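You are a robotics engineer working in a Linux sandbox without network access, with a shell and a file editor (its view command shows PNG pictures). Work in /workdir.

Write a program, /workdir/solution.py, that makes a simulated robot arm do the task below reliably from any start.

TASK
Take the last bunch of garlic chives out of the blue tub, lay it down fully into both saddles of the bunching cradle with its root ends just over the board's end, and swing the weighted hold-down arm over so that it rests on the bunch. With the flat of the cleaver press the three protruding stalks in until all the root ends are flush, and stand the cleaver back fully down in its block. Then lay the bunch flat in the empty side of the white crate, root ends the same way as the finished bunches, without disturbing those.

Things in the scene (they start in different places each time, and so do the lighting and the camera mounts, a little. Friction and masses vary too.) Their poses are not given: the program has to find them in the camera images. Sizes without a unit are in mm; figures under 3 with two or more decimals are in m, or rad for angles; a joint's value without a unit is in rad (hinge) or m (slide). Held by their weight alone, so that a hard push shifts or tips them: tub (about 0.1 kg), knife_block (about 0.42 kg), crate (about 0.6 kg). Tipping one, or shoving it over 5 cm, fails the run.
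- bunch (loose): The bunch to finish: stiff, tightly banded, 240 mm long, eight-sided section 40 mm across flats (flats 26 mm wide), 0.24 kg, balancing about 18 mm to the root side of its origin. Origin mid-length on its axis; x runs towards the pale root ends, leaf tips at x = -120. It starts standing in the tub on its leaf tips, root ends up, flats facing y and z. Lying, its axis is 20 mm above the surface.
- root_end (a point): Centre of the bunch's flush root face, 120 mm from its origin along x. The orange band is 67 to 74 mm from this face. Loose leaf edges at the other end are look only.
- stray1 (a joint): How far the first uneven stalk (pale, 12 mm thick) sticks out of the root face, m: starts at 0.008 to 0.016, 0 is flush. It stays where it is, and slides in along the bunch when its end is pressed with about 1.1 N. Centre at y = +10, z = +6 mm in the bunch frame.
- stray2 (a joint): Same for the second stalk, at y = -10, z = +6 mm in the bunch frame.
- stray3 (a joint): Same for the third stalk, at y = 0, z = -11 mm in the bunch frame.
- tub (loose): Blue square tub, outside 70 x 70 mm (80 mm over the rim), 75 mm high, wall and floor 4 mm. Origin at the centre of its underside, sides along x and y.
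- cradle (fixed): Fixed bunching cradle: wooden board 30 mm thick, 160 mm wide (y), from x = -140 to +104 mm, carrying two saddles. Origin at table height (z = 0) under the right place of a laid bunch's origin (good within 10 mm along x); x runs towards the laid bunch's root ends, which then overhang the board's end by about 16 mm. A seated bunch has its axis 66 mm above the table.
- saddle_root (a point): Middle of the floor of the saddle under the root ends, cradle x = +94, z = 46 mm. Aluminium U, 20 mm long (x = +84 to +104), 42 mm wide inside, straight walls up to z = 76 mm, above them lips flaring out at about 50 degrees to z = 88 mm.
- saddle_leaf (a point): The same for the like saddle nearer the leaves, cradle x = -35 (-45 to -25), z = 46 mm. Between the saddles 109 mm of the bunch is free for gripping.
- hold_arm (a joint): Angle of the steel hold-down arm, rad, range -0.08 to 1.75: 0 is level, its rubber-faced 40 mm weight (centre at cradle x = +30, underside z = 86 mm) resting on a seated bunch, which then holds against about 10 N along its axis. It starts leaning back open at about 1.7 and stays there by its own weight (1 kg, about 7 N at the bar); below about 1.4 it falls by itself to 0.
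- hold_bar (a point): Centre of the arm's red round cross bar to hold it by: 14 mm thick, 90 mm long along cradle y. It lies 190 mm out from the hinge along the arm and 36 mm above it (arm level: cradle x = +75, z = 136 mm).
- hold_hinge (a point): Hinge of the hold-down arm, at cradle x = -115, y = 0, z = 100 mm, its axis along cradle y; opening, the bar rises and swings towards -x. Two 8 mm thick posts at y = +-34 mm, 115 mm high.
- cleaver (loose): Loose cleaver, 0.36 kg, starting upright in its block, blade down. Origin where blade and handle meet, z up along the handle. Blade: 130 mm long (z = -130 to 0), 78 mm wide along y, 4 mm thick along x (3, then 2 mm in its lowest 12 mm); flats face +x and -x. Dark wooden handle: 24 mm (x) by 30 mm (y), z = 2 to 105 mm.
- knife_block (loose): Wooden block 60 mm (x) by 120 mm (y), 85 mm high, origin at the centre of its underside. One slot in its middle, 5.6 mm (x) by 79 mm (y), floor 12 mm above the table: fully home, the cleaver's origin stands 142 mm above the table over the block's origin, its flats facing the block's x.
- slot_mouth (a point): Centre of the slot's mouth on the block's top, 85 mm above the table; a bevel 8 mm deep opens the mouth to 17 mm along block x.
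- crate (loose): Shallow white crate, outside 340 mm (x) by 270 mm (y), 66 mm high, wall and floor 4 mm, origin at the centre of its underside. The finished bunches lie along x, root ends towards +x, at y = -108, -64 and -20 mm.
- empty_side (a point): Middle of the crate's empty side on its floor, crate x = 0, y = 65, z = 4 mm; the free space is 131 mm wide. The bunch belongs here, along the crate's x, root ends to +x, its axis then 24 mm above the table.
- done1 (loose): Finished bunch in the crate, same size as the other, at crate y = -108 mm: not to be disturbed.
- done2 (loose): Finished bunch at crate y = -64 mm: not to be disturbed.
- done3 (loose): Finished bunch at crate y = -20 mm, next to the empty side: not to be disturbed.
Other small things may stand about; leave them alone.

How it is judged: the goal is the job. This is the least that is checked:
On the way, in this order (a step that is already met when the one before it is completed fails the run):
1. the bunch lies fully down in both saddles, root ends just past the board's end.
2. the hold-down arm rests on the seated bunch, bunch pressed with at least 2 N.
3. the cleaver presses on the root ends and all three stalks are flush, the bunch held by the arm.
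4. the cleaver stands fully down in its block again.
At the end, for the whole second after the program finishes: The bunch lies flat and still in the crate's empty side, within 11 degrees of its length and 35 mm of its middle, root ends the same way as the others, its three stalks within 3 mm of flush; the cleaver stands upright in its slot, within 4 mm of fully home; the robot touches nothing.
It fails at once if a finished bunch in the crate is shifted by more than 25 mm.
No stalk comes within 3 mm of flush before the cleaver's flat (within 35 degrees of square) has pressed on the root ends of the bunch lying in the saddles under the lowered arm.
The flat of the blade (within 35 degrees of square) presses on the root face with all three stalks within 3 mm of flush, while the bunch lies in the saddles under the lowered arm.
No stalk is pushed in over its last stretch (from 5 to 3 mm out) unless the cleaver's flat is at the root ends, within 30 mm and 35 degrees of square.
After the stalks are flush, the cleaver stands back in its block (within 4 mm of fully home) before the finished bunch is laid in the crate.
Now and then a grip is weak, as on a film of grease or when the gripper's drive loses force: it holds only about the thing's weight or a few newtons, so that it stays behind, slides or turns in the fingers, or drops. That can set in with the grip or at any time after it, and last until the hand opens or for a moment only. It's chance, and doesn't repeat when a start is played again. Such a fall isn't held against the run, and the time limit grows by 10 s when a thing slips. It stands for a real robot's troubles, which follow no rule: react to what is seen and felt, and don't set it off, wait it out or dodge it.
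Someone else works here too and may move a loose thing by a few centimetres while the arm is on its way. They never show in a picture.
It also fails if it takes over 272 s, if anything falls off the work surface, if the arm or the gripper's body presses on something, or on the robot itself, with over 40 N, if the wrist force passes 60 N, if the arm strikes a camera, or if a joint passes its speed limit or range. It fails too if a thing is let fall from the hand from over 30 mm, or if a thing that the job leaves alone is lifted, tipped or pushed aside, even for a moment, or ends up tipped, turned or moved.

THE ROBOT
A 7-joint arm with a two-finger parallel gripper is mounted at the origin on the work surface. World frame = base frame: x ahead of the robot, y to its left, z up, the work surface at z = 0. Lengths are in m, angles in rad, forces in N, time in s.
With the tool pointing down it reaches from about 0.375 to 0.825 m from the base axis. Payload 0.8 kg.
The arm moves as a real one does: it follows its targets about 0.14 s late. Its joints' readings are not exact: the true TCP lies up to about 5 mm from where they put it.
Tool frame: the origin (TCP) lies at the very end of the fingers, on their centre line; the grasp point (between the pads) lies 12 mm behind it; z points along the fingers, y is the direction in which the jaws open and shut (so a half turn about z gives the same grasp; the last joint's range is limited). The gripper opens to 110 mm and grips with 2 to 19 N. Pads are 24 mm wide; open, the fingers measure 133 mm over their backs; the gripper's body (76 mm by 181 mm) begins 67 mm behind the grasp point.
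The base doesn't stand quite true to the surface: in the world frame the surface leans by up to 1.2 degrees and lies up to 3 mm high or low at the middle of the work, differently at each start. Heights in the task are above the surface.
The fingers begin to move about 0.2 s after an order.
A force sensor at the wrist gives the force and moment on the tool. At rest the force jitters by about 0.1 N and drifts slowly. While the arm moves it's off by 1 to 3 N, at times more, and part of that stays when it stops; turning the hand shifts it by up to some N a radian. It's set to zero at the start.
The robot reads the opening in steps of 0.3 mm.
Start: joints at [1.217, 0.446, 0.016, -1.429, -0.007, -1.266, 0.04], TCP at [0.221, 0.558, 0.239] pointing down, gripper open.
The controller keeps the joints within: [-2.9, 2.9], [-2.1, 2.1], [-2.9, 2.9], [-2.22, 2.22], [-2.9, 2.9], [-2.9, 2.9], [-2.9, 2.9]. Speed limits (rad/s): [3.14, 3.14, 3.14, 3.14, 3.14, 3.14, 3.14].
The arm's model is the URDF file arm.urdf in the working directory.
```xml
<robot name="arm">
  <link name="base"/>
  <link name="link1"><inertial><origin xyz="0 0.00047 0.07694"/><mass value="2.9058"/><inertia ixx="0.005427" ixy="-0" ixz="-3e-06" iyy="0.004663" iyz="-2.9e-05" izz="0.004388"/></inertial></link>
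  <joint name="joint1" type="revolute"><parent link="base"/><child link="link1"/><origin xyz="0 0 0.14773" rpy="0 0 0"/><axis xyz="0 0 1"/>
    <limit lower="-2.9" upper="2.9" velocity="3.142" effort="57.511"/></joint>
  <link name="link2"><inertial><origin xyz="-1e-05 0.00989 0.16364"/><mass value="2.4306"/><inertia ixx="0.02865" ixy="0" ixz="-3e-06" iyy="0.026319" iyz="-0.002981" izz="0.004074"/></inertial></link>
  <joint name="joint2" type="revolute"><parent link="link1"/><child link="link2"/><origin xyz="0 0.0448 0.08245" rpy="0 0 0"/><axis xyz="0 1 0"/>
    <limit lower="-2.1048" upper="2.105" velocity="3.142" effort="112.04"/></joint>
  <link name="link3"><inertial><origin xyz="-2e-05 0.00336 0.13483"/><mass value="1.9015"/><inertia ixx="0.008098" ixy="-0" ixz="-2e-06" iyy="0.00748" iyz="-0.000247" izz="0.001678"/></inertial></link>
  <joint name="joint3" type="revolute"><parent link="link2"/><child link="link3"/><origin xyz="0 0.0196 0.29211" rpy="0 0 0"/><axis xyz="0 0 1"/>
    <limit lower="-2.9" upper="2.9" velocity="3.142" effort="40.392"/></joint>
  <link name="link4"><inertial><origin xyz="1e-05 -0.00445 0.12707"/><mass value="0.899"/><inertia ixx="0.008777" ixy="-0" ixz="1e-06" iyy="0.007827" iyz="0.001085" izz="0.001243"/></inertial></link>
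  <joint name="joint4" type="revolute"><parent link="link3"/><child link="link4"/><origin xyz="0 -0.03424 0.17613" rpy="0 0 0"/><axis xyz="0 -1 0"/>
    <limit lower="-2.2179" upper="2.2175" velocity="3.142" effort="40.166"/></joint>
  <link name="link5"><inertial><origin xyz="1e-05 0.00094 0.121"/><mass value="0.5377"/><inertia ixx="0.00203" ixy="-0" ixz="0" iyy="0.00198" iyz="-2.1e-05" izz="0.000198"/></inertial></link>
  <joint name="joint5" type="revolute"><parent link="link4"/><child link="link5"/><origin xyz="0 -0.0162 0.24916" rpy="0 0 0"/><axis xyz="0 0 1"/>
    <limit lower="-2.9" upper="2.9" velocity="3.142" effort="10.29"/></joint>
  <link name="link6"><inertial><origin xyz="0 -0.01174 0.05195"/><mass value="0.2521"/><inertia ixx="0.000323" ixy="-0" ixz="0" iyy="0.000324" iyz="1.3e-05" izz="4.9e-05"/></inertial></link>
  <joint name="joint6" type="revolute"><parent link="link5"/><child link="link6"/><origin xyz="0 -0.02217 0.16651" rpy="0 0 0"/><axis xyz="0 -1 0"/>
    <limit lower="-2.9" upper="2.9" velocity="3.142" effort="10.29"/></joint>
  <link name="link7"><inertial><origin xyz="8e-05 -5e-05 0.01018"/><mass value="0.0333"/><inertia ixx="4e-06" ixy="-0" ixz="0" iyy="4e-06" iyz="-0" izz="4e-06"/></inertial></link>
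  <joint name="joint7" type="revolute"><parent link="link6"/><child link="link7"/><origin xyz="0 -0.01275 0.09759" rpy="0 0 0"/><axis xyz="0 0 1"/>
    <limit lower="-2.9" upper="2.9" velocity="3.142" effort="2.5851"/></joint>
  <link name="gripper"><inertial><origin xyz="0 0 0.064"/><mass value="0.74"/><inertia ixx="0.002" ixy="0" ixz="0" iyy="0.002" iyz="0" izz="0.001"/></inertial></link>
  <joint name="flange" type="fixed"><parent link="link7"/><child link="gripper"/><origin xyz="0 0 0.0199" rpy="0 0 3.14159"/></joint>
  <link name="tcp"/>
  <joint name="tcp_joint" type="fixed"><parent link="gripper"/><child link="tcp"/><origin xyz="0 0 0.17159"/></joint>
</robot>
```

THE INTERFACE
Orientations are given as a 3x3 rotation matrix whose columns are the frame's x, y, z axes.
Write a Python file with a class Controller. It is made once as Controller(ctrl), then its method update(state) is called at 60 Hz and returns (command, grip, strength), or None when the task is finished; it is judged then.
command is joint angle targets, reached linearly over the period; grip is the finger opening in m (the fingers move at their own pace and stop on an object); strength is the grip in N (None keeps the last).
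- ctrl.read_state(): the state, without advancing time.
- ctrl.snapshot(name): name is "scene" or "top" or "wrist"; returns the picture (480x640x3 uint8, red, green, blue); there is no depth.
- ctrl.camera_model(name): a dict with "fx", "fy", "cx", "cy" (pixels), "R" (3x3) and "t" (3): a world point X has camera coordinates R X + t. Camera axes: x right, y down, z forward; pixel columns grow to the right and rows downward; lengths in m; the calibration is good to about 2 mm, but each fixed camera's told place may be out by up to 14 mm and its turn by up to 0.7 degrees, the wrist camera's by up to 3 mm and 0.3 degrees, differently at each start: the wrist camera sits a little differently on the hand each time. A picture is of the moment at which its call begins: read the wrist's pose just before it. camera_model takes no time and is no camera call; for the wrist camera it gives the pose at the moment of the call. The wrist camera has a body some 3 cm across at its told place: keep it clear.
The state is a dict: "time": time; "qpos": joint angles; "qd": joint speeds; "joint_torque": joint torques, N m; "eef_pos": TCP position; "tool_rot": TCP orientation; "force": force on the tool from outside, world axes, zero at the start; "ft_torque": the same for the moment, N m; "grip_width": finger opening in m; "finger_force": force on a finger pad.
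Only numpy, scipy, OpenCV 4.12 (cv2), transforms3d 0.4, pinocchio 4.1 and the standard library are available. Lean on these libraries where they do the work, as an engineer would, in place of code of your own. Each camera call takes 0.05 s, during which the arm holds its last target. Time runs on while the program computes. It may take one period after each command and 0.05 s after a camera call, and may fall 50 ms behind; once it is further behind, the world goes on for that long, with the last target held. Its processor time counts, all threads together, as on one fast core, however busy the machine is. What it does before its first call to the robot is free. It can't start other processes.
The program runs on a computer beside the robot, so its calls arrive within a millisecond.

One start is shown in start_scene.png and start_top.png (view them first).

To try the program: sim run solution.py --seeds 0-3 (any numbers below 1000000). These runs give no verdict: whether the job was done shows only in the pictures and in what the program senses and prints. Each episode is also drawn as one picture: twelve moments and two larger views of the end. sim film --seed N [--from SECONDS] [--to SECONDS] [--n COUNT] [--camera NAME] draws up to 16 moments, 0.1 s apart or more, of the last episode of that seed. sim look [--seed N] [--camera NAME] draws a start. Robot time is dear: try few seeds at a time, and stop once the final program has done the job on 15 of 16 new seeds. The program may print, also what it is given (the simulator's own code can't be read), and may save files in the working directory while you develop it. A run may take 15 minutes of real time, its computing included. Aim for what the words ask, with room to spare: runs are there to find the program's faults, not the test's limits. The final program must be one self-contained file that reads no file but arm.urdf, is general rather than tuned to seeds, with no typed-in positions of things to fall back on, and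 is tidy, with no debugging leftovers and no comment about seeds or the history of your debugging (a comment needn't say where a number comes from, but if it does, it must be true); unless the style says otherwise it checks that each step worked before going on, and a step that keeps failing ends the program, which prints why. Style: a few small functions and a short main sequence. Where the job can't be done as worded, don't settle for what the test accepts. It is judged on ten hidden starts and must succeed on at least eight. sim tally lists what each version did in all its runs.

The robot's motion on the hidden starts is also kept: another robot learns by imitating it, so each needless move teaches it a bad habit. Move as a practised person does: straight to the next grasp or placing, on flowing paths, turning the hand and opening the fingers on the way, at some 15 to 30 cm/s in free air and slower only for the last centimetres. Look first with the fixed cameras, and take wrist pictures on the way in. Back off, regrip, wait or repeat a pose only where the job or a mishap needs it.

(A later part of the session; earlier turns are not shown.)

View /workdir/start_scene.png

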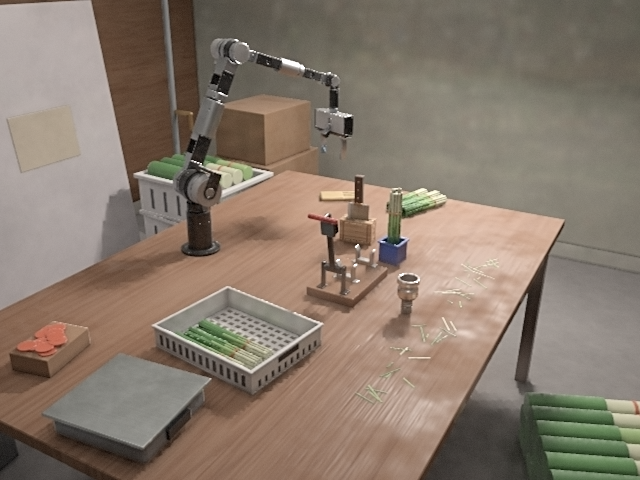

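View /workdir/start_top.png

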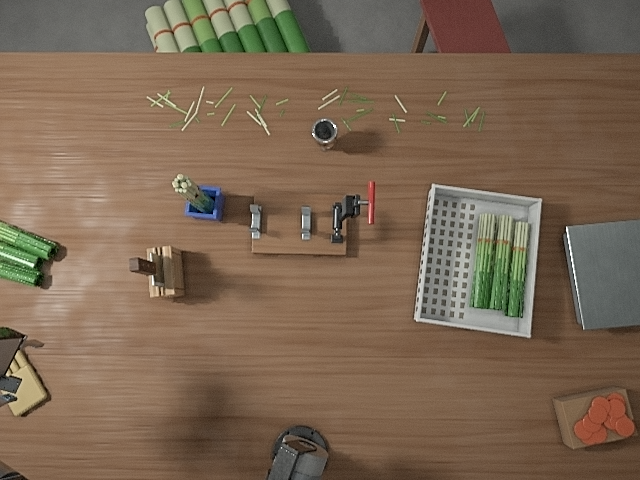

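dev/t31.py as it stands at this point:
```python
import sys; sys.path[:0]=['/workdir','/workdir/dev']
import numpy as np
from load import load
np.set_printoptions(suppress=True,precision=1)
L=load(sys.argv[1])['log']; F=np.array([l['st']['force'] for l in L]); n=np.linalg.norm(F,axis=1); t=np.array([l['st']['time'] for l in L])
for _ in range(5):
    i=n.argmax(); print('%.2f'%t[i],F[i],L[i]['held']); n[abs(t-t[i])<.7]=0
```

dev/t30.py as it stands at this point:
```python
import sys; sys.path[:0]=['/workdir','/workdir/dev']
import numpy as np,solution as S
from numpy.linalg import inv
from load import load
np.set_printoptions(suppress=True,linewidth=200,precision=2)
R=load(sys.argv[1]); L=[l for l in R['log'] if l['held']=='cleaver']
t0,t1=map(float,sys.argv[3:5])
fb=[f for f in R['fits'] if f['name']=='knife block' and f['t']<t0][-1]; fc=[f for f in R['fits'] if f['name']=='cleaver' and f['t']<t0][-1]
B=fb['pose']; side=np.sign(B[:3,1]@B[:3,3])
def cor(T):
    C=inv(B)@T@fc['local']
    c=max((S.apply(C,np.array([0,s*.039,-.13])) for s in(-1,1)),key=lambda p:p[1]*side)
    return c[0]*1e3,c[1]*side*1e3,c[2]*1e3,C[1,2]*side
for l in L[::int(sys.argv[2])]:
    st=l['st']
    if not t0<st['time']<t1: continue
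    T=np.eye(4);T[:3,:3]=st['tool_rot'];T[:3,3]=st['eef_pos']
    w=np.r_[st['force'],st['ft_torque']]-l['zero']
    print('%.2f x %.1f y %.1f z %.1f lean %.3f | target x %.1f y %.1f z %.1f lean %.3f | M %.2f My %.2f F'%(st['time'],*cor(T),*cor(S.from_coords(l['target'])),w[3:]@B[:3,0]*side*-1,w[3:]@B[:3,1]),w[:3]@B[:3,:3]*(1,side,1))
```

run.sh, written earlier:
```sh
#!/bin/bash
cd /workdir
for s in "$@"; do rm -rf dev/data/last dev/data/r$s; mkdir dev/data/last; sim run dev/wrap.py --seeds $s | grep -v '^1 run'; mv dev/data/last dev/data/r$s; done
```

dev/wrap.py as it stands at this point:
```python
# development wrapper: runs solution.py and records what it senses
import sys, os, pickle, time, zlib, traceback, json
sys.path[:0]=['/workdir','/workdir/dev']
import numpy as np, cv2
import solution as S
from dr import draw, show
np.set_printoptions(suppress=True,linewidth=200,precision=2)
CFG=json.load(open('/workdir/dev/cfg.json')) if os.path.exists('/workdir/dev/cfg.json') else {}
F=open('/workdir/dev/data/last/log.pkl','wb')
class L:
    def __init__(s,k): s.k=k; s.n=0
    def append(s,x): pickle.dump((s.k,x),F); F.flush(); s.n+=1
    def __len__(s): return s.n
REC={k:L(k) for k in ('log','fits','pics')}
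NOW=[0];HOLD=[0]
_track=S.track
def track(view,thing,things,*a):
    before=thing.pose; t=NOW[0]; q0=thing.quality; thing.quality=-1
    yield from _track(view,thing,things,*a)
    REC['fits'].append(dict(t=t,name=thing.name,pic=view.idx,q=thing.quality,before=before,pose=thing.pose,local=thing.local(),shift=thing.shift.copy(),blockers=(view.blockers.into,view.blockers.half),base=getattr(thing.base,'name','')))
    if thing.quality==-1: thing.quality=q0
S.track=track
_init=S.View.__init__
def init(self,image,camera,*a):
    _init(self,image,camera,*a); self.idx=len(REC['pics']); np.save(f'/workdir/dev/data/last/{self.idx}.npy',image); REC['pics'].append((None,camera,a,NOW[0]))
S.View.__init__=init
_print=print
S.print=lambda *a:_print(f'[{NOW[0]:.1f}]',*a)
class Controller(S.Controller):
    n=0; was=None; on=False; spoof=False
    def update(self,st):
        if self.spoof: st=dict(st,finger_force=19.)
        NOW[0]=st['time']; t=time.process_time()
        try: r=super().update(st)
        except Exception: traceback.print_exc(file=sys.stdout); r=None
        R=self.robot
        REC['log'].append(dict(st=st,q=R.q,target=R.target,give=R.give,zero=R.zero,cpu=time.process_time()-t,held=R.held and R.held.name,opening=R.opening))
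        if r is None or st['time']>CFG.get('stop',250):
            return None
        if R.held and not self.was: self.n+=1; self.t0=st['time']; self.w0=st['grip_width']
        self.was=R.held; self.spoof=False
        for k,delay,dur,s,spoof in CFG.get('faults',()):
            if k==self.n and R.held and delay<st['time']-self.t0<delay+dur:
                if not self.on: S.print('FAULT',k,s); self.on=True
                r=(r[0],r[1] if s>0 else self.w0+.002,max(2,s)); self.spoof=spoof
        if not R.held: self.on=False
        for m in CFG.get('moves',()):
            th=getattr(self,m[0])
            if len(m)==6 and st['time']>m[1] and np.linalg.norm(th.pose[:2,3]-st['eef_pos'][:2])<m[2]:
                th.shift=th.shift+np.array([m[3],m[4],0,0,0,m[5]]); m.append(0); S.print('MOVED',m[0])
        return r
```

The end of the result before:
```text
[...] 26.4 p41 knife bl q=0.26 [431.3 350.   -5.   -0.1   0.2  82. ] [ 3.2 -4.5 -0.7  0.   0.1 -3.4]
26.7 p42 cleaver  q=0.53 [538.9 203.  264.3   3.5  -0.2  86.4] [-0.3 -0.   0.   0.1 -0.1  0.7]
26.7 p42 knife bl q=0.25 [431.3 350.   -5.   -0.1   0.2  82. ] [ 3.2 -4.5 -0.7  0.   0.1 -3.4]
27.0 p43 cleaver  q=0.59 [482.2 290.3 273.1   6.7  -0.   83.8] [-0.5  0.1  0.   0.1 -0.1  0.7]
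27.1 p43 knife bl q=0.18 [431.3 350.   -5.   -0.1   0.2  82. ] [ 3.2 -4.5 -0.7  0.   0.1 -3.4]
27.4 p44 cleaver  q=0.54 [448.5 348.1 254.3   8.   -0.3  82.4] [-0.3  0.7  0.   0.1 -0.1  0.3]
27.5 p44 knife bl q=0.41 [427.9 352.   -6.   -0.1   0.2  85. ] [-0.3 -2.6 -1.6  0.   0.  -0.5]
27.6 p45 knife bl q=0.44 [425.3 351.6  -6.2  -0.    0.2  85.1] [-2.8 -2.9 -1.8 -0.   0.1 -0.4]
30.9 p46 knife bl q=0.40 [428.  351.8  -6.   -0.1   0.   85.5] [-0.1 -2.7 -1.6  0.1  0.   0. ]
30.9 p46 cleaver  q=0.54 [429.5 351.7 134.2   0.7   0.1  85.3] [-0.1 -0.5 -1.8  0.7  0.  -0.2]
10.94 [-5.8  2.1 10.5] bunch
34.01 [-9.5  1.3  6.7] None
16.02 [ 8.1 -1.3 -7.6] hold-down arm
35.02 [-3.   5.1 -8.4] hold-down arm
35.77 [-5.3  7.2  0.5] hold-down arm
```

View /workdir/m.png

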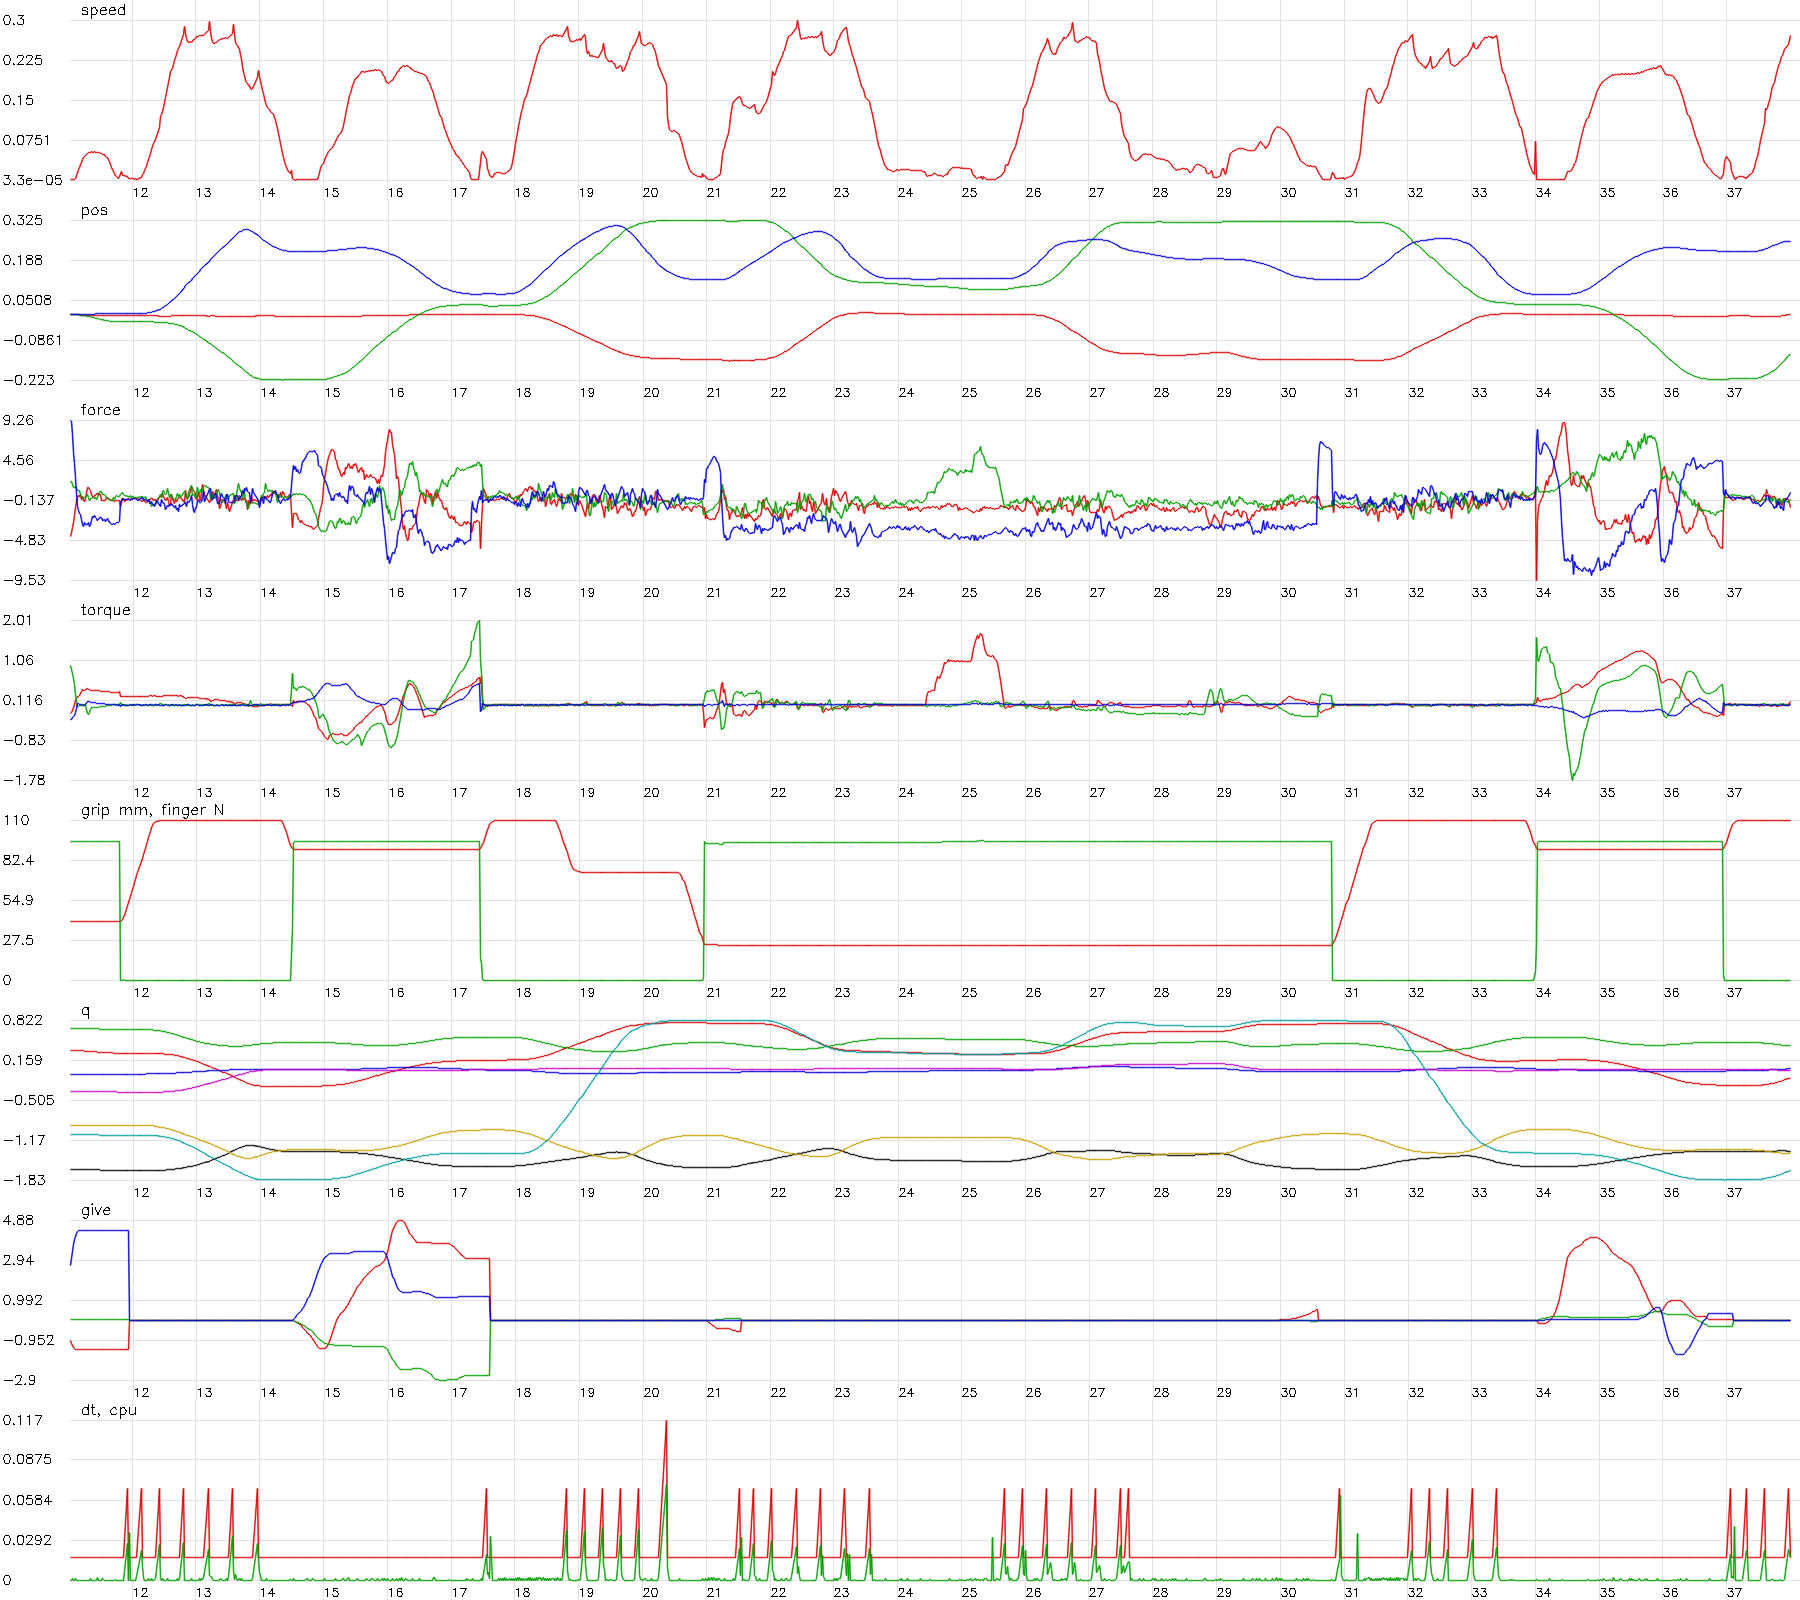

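```bash
cd /workdir && sed -i 's/if k==self.n and R.held and/if R.held and k in (self.n,R.held.name) and/' dev/wrap.py
echo '{"faults":[["cleaver",4.8,60,3,true]],"stop":36}' > dev/cfg.json; dev/run.sh 1002;  python3 dev/an.py 1002 fits 23.5 42 | grep -E 'knife|cleaver'; python3 dev/t31.py 1002; python3 dev/t30.py 1002 4 26.3 30.5
```

```text
seed 1002: ran (37.37 s, 0.78 s of it while the program computed)
  peaks (forces smoothed over 0.04 s; joint_speed as a share of its limit): {'wrist_N': 11.32, 'joint_speed': 0.57}
  printed:
    [23.9] FAULT cleaver 3
seed 1002 drawn, picture: /workdir/pics/film_71_1002.png
24.1 p37 cleaver  q=0.38 [585.  114.5 136.8  -0.4   0.1  88.5] [-0.9  2.7  0.1  0.  -0.1 -1.2]
24.2 p37 knife bl q=0.37 [428.1 353.9  -5.1   0.1   0.1  83.1] [ 0.4  4.7  0.5 -0.   0.  -2.5]
24.4 p38 cleaver  q=0.50 [583.4 124.6 145.3   0.7  -0.1  88.5] [-0.   1.1  0.   0.1 -0.1 -0.6]
24.5 p38 knife bl q=0.34 [425.5 355.4  -5.8   0.1   0.1  84.1] [-2.2  6.3 -0.1  0.   0.  -1.5]
24.8 p39 cleaver  q=0.54 [578.9 136.2 209.9   1.2  -0.1  88.4] [ 0.1  1.6  0.1  0.1 -0.1 -0.2]
24.9 p39 knife bl q=0.28 [425.5 355.4  -5.8   0.1   0.1  84.1] [-2.2  6.3 -0.1  0.   0.  -1.5]
25.2 p40 cleaver  q=0.54 [539.1 199.7 263.    3.4  -0.1  87.1] [ 0.1  1.8  0.1  0.1 -0.1 -0.2]
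25.3 p40 knife bl q=0.26 [425.5 355.4  -5.8   0.1   0.1  84.1] [-2.2  6.3 -0.1  0.   0.  -1.5]
25.6 p41 cleaver  q=0.56 [481.  287.1 272.9   7.6   0.   85.3] [-0.7  1.   0.  -0.  -0.   0.9]
25.7 p41 knife bl q=0.24 [425.5 355.4  -5.8   0.1   0.1  84.1] [-2.2  6.3 -0.1  0.   0.  -1.5]
26.0 p42 cleaver  q=0.57 [443.6 351.6 258.5   9.   -0.3  84.5] [-0.8  0.8 -0.1 -0.1  0.   0.9]
26.1 p42 knife bl q=0.45 [426.2 351.3  -5.7   0.1   0.   86.1] [-1.6  2.1 -0.   0.   0.   0.4]
26.1 p43 knife bl q=0.45 [426.9 350.6  -7.    0.1   0.1  86. ] [-0.9  1.4 -1.3 -0.   0.   0.4]
29.9 p44 knife bl q=0.52 [427.4 350.6  -6.   -0.1   0.2  86. ] [-0.4  1.4 -0.4 -0.2 -0.1  0.3]
30.0 p44 cleaver  q=0.54 [427.2 351.2 135.9  -0.1   0.2  86.1] [ 0.   0.  -0.1 -0.  -0.   0.1]
33.03 [-10.2   0.7   7. ] None
14.22 [ 7.8 -1.8 -8.9] hold-down arm
12.70 [-9.7  1.3  4.5] None
34.12 [-2.4  4.9 -8.9] hold-down arm
35.05 [ 2.3  3.  -9.4] hold-down arm
26.32 x 3.2 y 29.8 z 103.5 lean 0.159 | target x 0.5 y 30.4 z 91.3 lean 0.159 | M -0.03 My 0.02 F [-0.18  0.51 -0.05]
26.38 x 2.8 y 30.1 z 100.9 lean 0.159 | target x 0.4 y 30.5 z 88.6 lean 0.159 | M -0.03 My 0.02 F [-0.07 -0.17  0.15]
26.45 x 2.0 y 30.2 z 98.2 lean 0.159 | target x 0.3 y 30.7 z 86.0 lean 0.159 | M -0.02 My 0.04 F [-0.85 -0.26 -0.42]
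26.52 x 1.2 y 30.3 z 95.6 lean 0.159 | target x 0.2 y 30.8 z 83.3 lean 0.159 | M -0.03 My 0.04 F [-0.34  0.29 -0.11]
26.58 x 0.6 y 30.6 z 93.2 lean 0.159 | target x 0.1 y 30.9 z 80.6 lean 0.159 | M -0.02 My 0.04 F [-0.44  0.12 -0.07]
26.65 x 0.4 y 30.8 z 90.8 lean 0.159 | target x -0.0 y 31.0 z 78.5 lean 0.159 | M -0.02 My 0.03 F [-0.66  0.21 -0.37]
26.72 x 0.4 y 30.8 z 88.2 lean 0.159 | target x -0.0 y 32.3 z 78.5 lean 0.159 | M -0.02 My 0.03 F [-0.59 -0.08 -0.12]
26.78 x 0.3 y 30.8 z 85.5 lean 0.159 | target x -0.0 y 33.7 z 78.5 lean 0.159 | M -0.03 My 0.03 F [-0.76  0.25  0.28]
26.85 x 0.2 y 30.9 z 83.0 lean 0.159 | target x -0.0 y 35.0 z 78.5 lean 0.159 | M -0.02 My 0.03 F [-0.35  0.36  0.11]
26.92 x 0.0 y 31.1 z 80.9 lean 0.160 | target x -0.0 y 36.3 z 78.5 lean 0.159 | M -0.02 My 0.03 F [-0.66  0.51  0.23]
26.98 x -0.1 y 31.6 z 79.5 lean 0.160 | target x -0.0 y 37.7 z 78.5 lean 0.159 | M -0.03 My 0.01 F [-0.34  0.4   0.19]
27.05 x -0.6 y 32.0 z 78.4 lean 0.161 | target x -0.0 y 39.0 z 78.5 lean 0.159 | M -0.04 My 0.03 F [-0.69 -0.04  0.12]
27.12 x -1.2 y 32.1 z 77.1 lean 0.162 | target x -0.0 y 40.3 z 78.5 lean 0.159 | M -0.03 My 0.03 F [-0.53  0.23  0.49]
27.18 x -1.7 y 32.2 z 76.0 lean 0.164 | target x 0.0 y 41.7 z 78.5 lean 0.159 | M 0.02 My 0.07 F [-1.05 -0.1  -0.21]
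27.25 x -1.3 y 33.3 z 75.9 lean 0.164 | target x -0.0 y 43.0 z 78.5 lean 0.159 | M -0.01 My 0.04 F [-0.53  0.16 -0.68]
27.32 x -0.3 y 35.0 z 76.6 lean 0.162 | target x -0.0 y 44.3 z 78.5 lean 0.159 | M -0.03 My 0.03 F [-0.37 -0.02 -0.38]
27.38 x 0.5 y 36.4 z 77.2 lean 0.162 | target x -0.0 y 45.7 z 78.5 lean 0.159 | M 0.14 My 0.05 F [-0.5  -0.99  0.07]
27.45 x 0.8 y 38.2 z 77.6 lean 0.161 | target x -0.0 y 47.0 z 78.5 lean 0.159 | M 0.12 My 0.05 F [-0.39 -0.95  0.04]
27.52 x 0.7 y 40.1 z 77.8 lean 0.161 | target x -0.0 y 48.3 z 78.5 lean 0.159 | M 0.13 My 0.03 F [-0.39 -0.73 -0.44]
27.58 x 0.6 y 41.9 z 78.0 lean 0.160 | target x -0.0 y 49.7 z 78.5 lean 0.159 | M 0.13 My 0.01 F [-0.44 -0.14 -0.  ]
27.65 x 0.6 y 43.7 z 78.2 lean 0.160 | target x -0.0 y 51.0 z 78.5 lean 0.159 | M 0.14 My -0.01 F [-0.61 -0.68 -0.27]
27.72 x 0.4 y 45.3 z 78.3 lean 0.160 | target x -0.0 y 52.3 z 78.5 lean 0.159 | M 0.13 My -0.01 F [-0.45 -0.6  -0.05]
27.78 x 0.3 y 46.9 z 78.4 lean 0.160 | target x -0.0 y 53.7 z 78.5 lean 0.159 | M 0.14 My -0.01 F [-0.37 -0.4  -0.1 ]
27.85 x 0.2 y 48.4 z 78.5 lean 0.159 | target x 0.2 y 48.4 z 78.3 lean 0.146 | M 0.14 My -0.01 F [-0.24 -0.32 -0.04]
27.92 x 0.1 y 49.5 z 78.4 lean 0.159 | target x 0.1 y 49.2 z 78.0 lean 0.118 | M 0.10 My -0.03 F [-0.32 -0.1   0.23]
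27.98 x -0.2 y 49.6 z 78.4 lean 0.159 | target x 0.1 y 50.0 z 77.7 lean 0.090 | M 0.18 My 0.00 F [-0.5  -0.62  0.11]
28.05 x 0.6 y 51.4 z 78.4 lean 0.155 | target x 0.0 y 50.7 z 77.5 lean 0.063 | M 0.09 My 0.10 F [-0.4   0.5   0.16]
28.12 x 1.0 y 52.8 z 78.0 lean 0.145 | target x 0.0 y 51.3 z 77.2 lean 0.036 | M 0.11 My 0.00 F [-0.51 -0.03  0.52]
28.18 x 0.6 y 52.9 z 77.5 lean 0.129 | target x 0.0 y 51.9 z 76.9 lean 0.010 | M 0.10 My 0.03 F [ 0.15 -0.09 -0.3 ]
28.25 x 0.4 y 52.9 z 77.3 lean 0.108 | target x 0.0 y 52.3 z 76.2 lean -0.014 | M 0.08 My 0.04 F [-0.8   0.06 -0.03]
28.32 x 0.4 y 53.2 z 77.4 lean 0.083 | target x 0.0 y 52.4 z 74.5 lean -0.033 | M 0.13 My 0.04 F [-0.66  0.5   0.02]
28.38 x 0.5 y 53.4 z 77.3 lean 0.058 | target x 0.0 y 52.0 z 71.6 lean -0.045 | M 0.18 My 0.04 F [-0.96  0.09  0.29]
28.45 x 0.6 y 53.6 z 77.1 lean 0.032 | target x 0.0 y 51.4 z 68.1 lean -0.051 | M 0.23 My 0.03 F [-0.93  0.31 -0.35]
28.52 x 0.7 y 53.8 z 76.4 lean 0.009 | target x -0.0 y 51.0 z 64.5 lean -0.051 | M 0.26 My 0.03 F [-1.58  0.53  0.45]
28.58 x 0.8 y 53.8 z 75.3 lean -0.012 | target x -0.0 y 51.0 z 58.5 lean -0.051 | M 0.22 My 0.03 F [-0.71 -0.34 -0.21]
28.65 x 0.9 y 53.6 z 73.4 lean -0.028 | target x -0.0 y 51.0 z 52.5 lean -0.051 | M 0.24 My 0.03 F [-0.96 -0.27  0.29]
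28.72 x 0.8 y 53.4 z 70.7 lean -0.039 | target x -0.0 y 51.0 z 46.5 lean -0.051 | M 0.18 My 0.08 F [-0.64 -0.23  0.35]
28.78 x 0.6 y 53.0 z 67.0 lean -0.046 | target x -0.0 y 51.0 z 40.5 lean -0.051 | M 0.20 My 0.05 F [-0.68  0.75 -0.04]
28.85 x 0.3 y 52.6 z 63.0 lean -0.050 | target x 0.0 y 51.0 z 34.5 lean -0.051 | M 0.18 My 0.09 F [-0.97  0.67 -0.03]
28.92 x 0.4 y 52.6 z 59.2 lean -0.053 | target x -0.0 y 51.0 z 28.5 lean -0.051 | M 0.21 My 0.17 F [-1.22  0.05  0.5 ]
28.98 x 0.4 y 52.6 z 54.0 lean -0.054 | target x -0.0 y 51.0 z 22.5 lean -0.051 | M 0.22 My 0.18 F [-1.74  0.03  0.66]
29.05 x 0.3 y 52.4 z 47.6 lean -0.054 | target x 0.0 y 51.0 z 19.2 lean -0.051 | M 0.17 My 0.14 F [-0.88  0.04 -0.01]
29.12 x 0.2 y 52.1 z 40.9 lean -0.053 | target x 0.0 y 51.0 z 17.5 lean -0.051 | M 0.18 My 0.09 F [-0.79  0.19 -0.91]
29.18 x 0.1 y 51.7 z 34.4 lean -0.053 | target x -0.0 y 51.0 z 15.8 lean -0.051 | M 0.21 My 0.06 F [-0.52  0.04  0.11]
29.25 x 0.0 y 51.4 z 28.6 lean -0.052 | target x -0.0 y 51.0 z 14.2 lean -0.051 | M 0.24 My 0.04 F [-1.18 -0.    0.3 ]
29.32 x -0.0 y 51.1 z 23.8 lean -0.052 | target x -0.0 y 51.0 z 12.5 lean -0.051 | M 0.28 My 0.02 F [-0.34 -0.03  1.01]
29.38 x -0.1 y 51.0 z 20.3 lean -0.051 | target x -0.0 y 51.0 z 10.8 lean -0.051 | M 0.35 My 0.03 F [-0.23 -0.85  1.11]
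29.45 x -0.0 y 51.0 z 17.9 lean -0.052 | target x -0.0 y 51.0 z 9.2 lean -0.051 | M 0.42 My 0.06 F [-0.66 -0.87  1.87]
29.52 x 0.1 y 50.9 z 16.0 lean -0.052 | target x -0.0 y 51.0 z 7.5 lean -0.051 | M 0.44 My 0.12 F [-0.74 -1.49  2.07]
29.58 x 0.2 y 50.9 z 14.3 lean -0.052 | target x -0.0 y 51.0 z 5.8 lean -0.051 | M 0.49 My 0.11 F [-0.62 -1.71  2.24]
```

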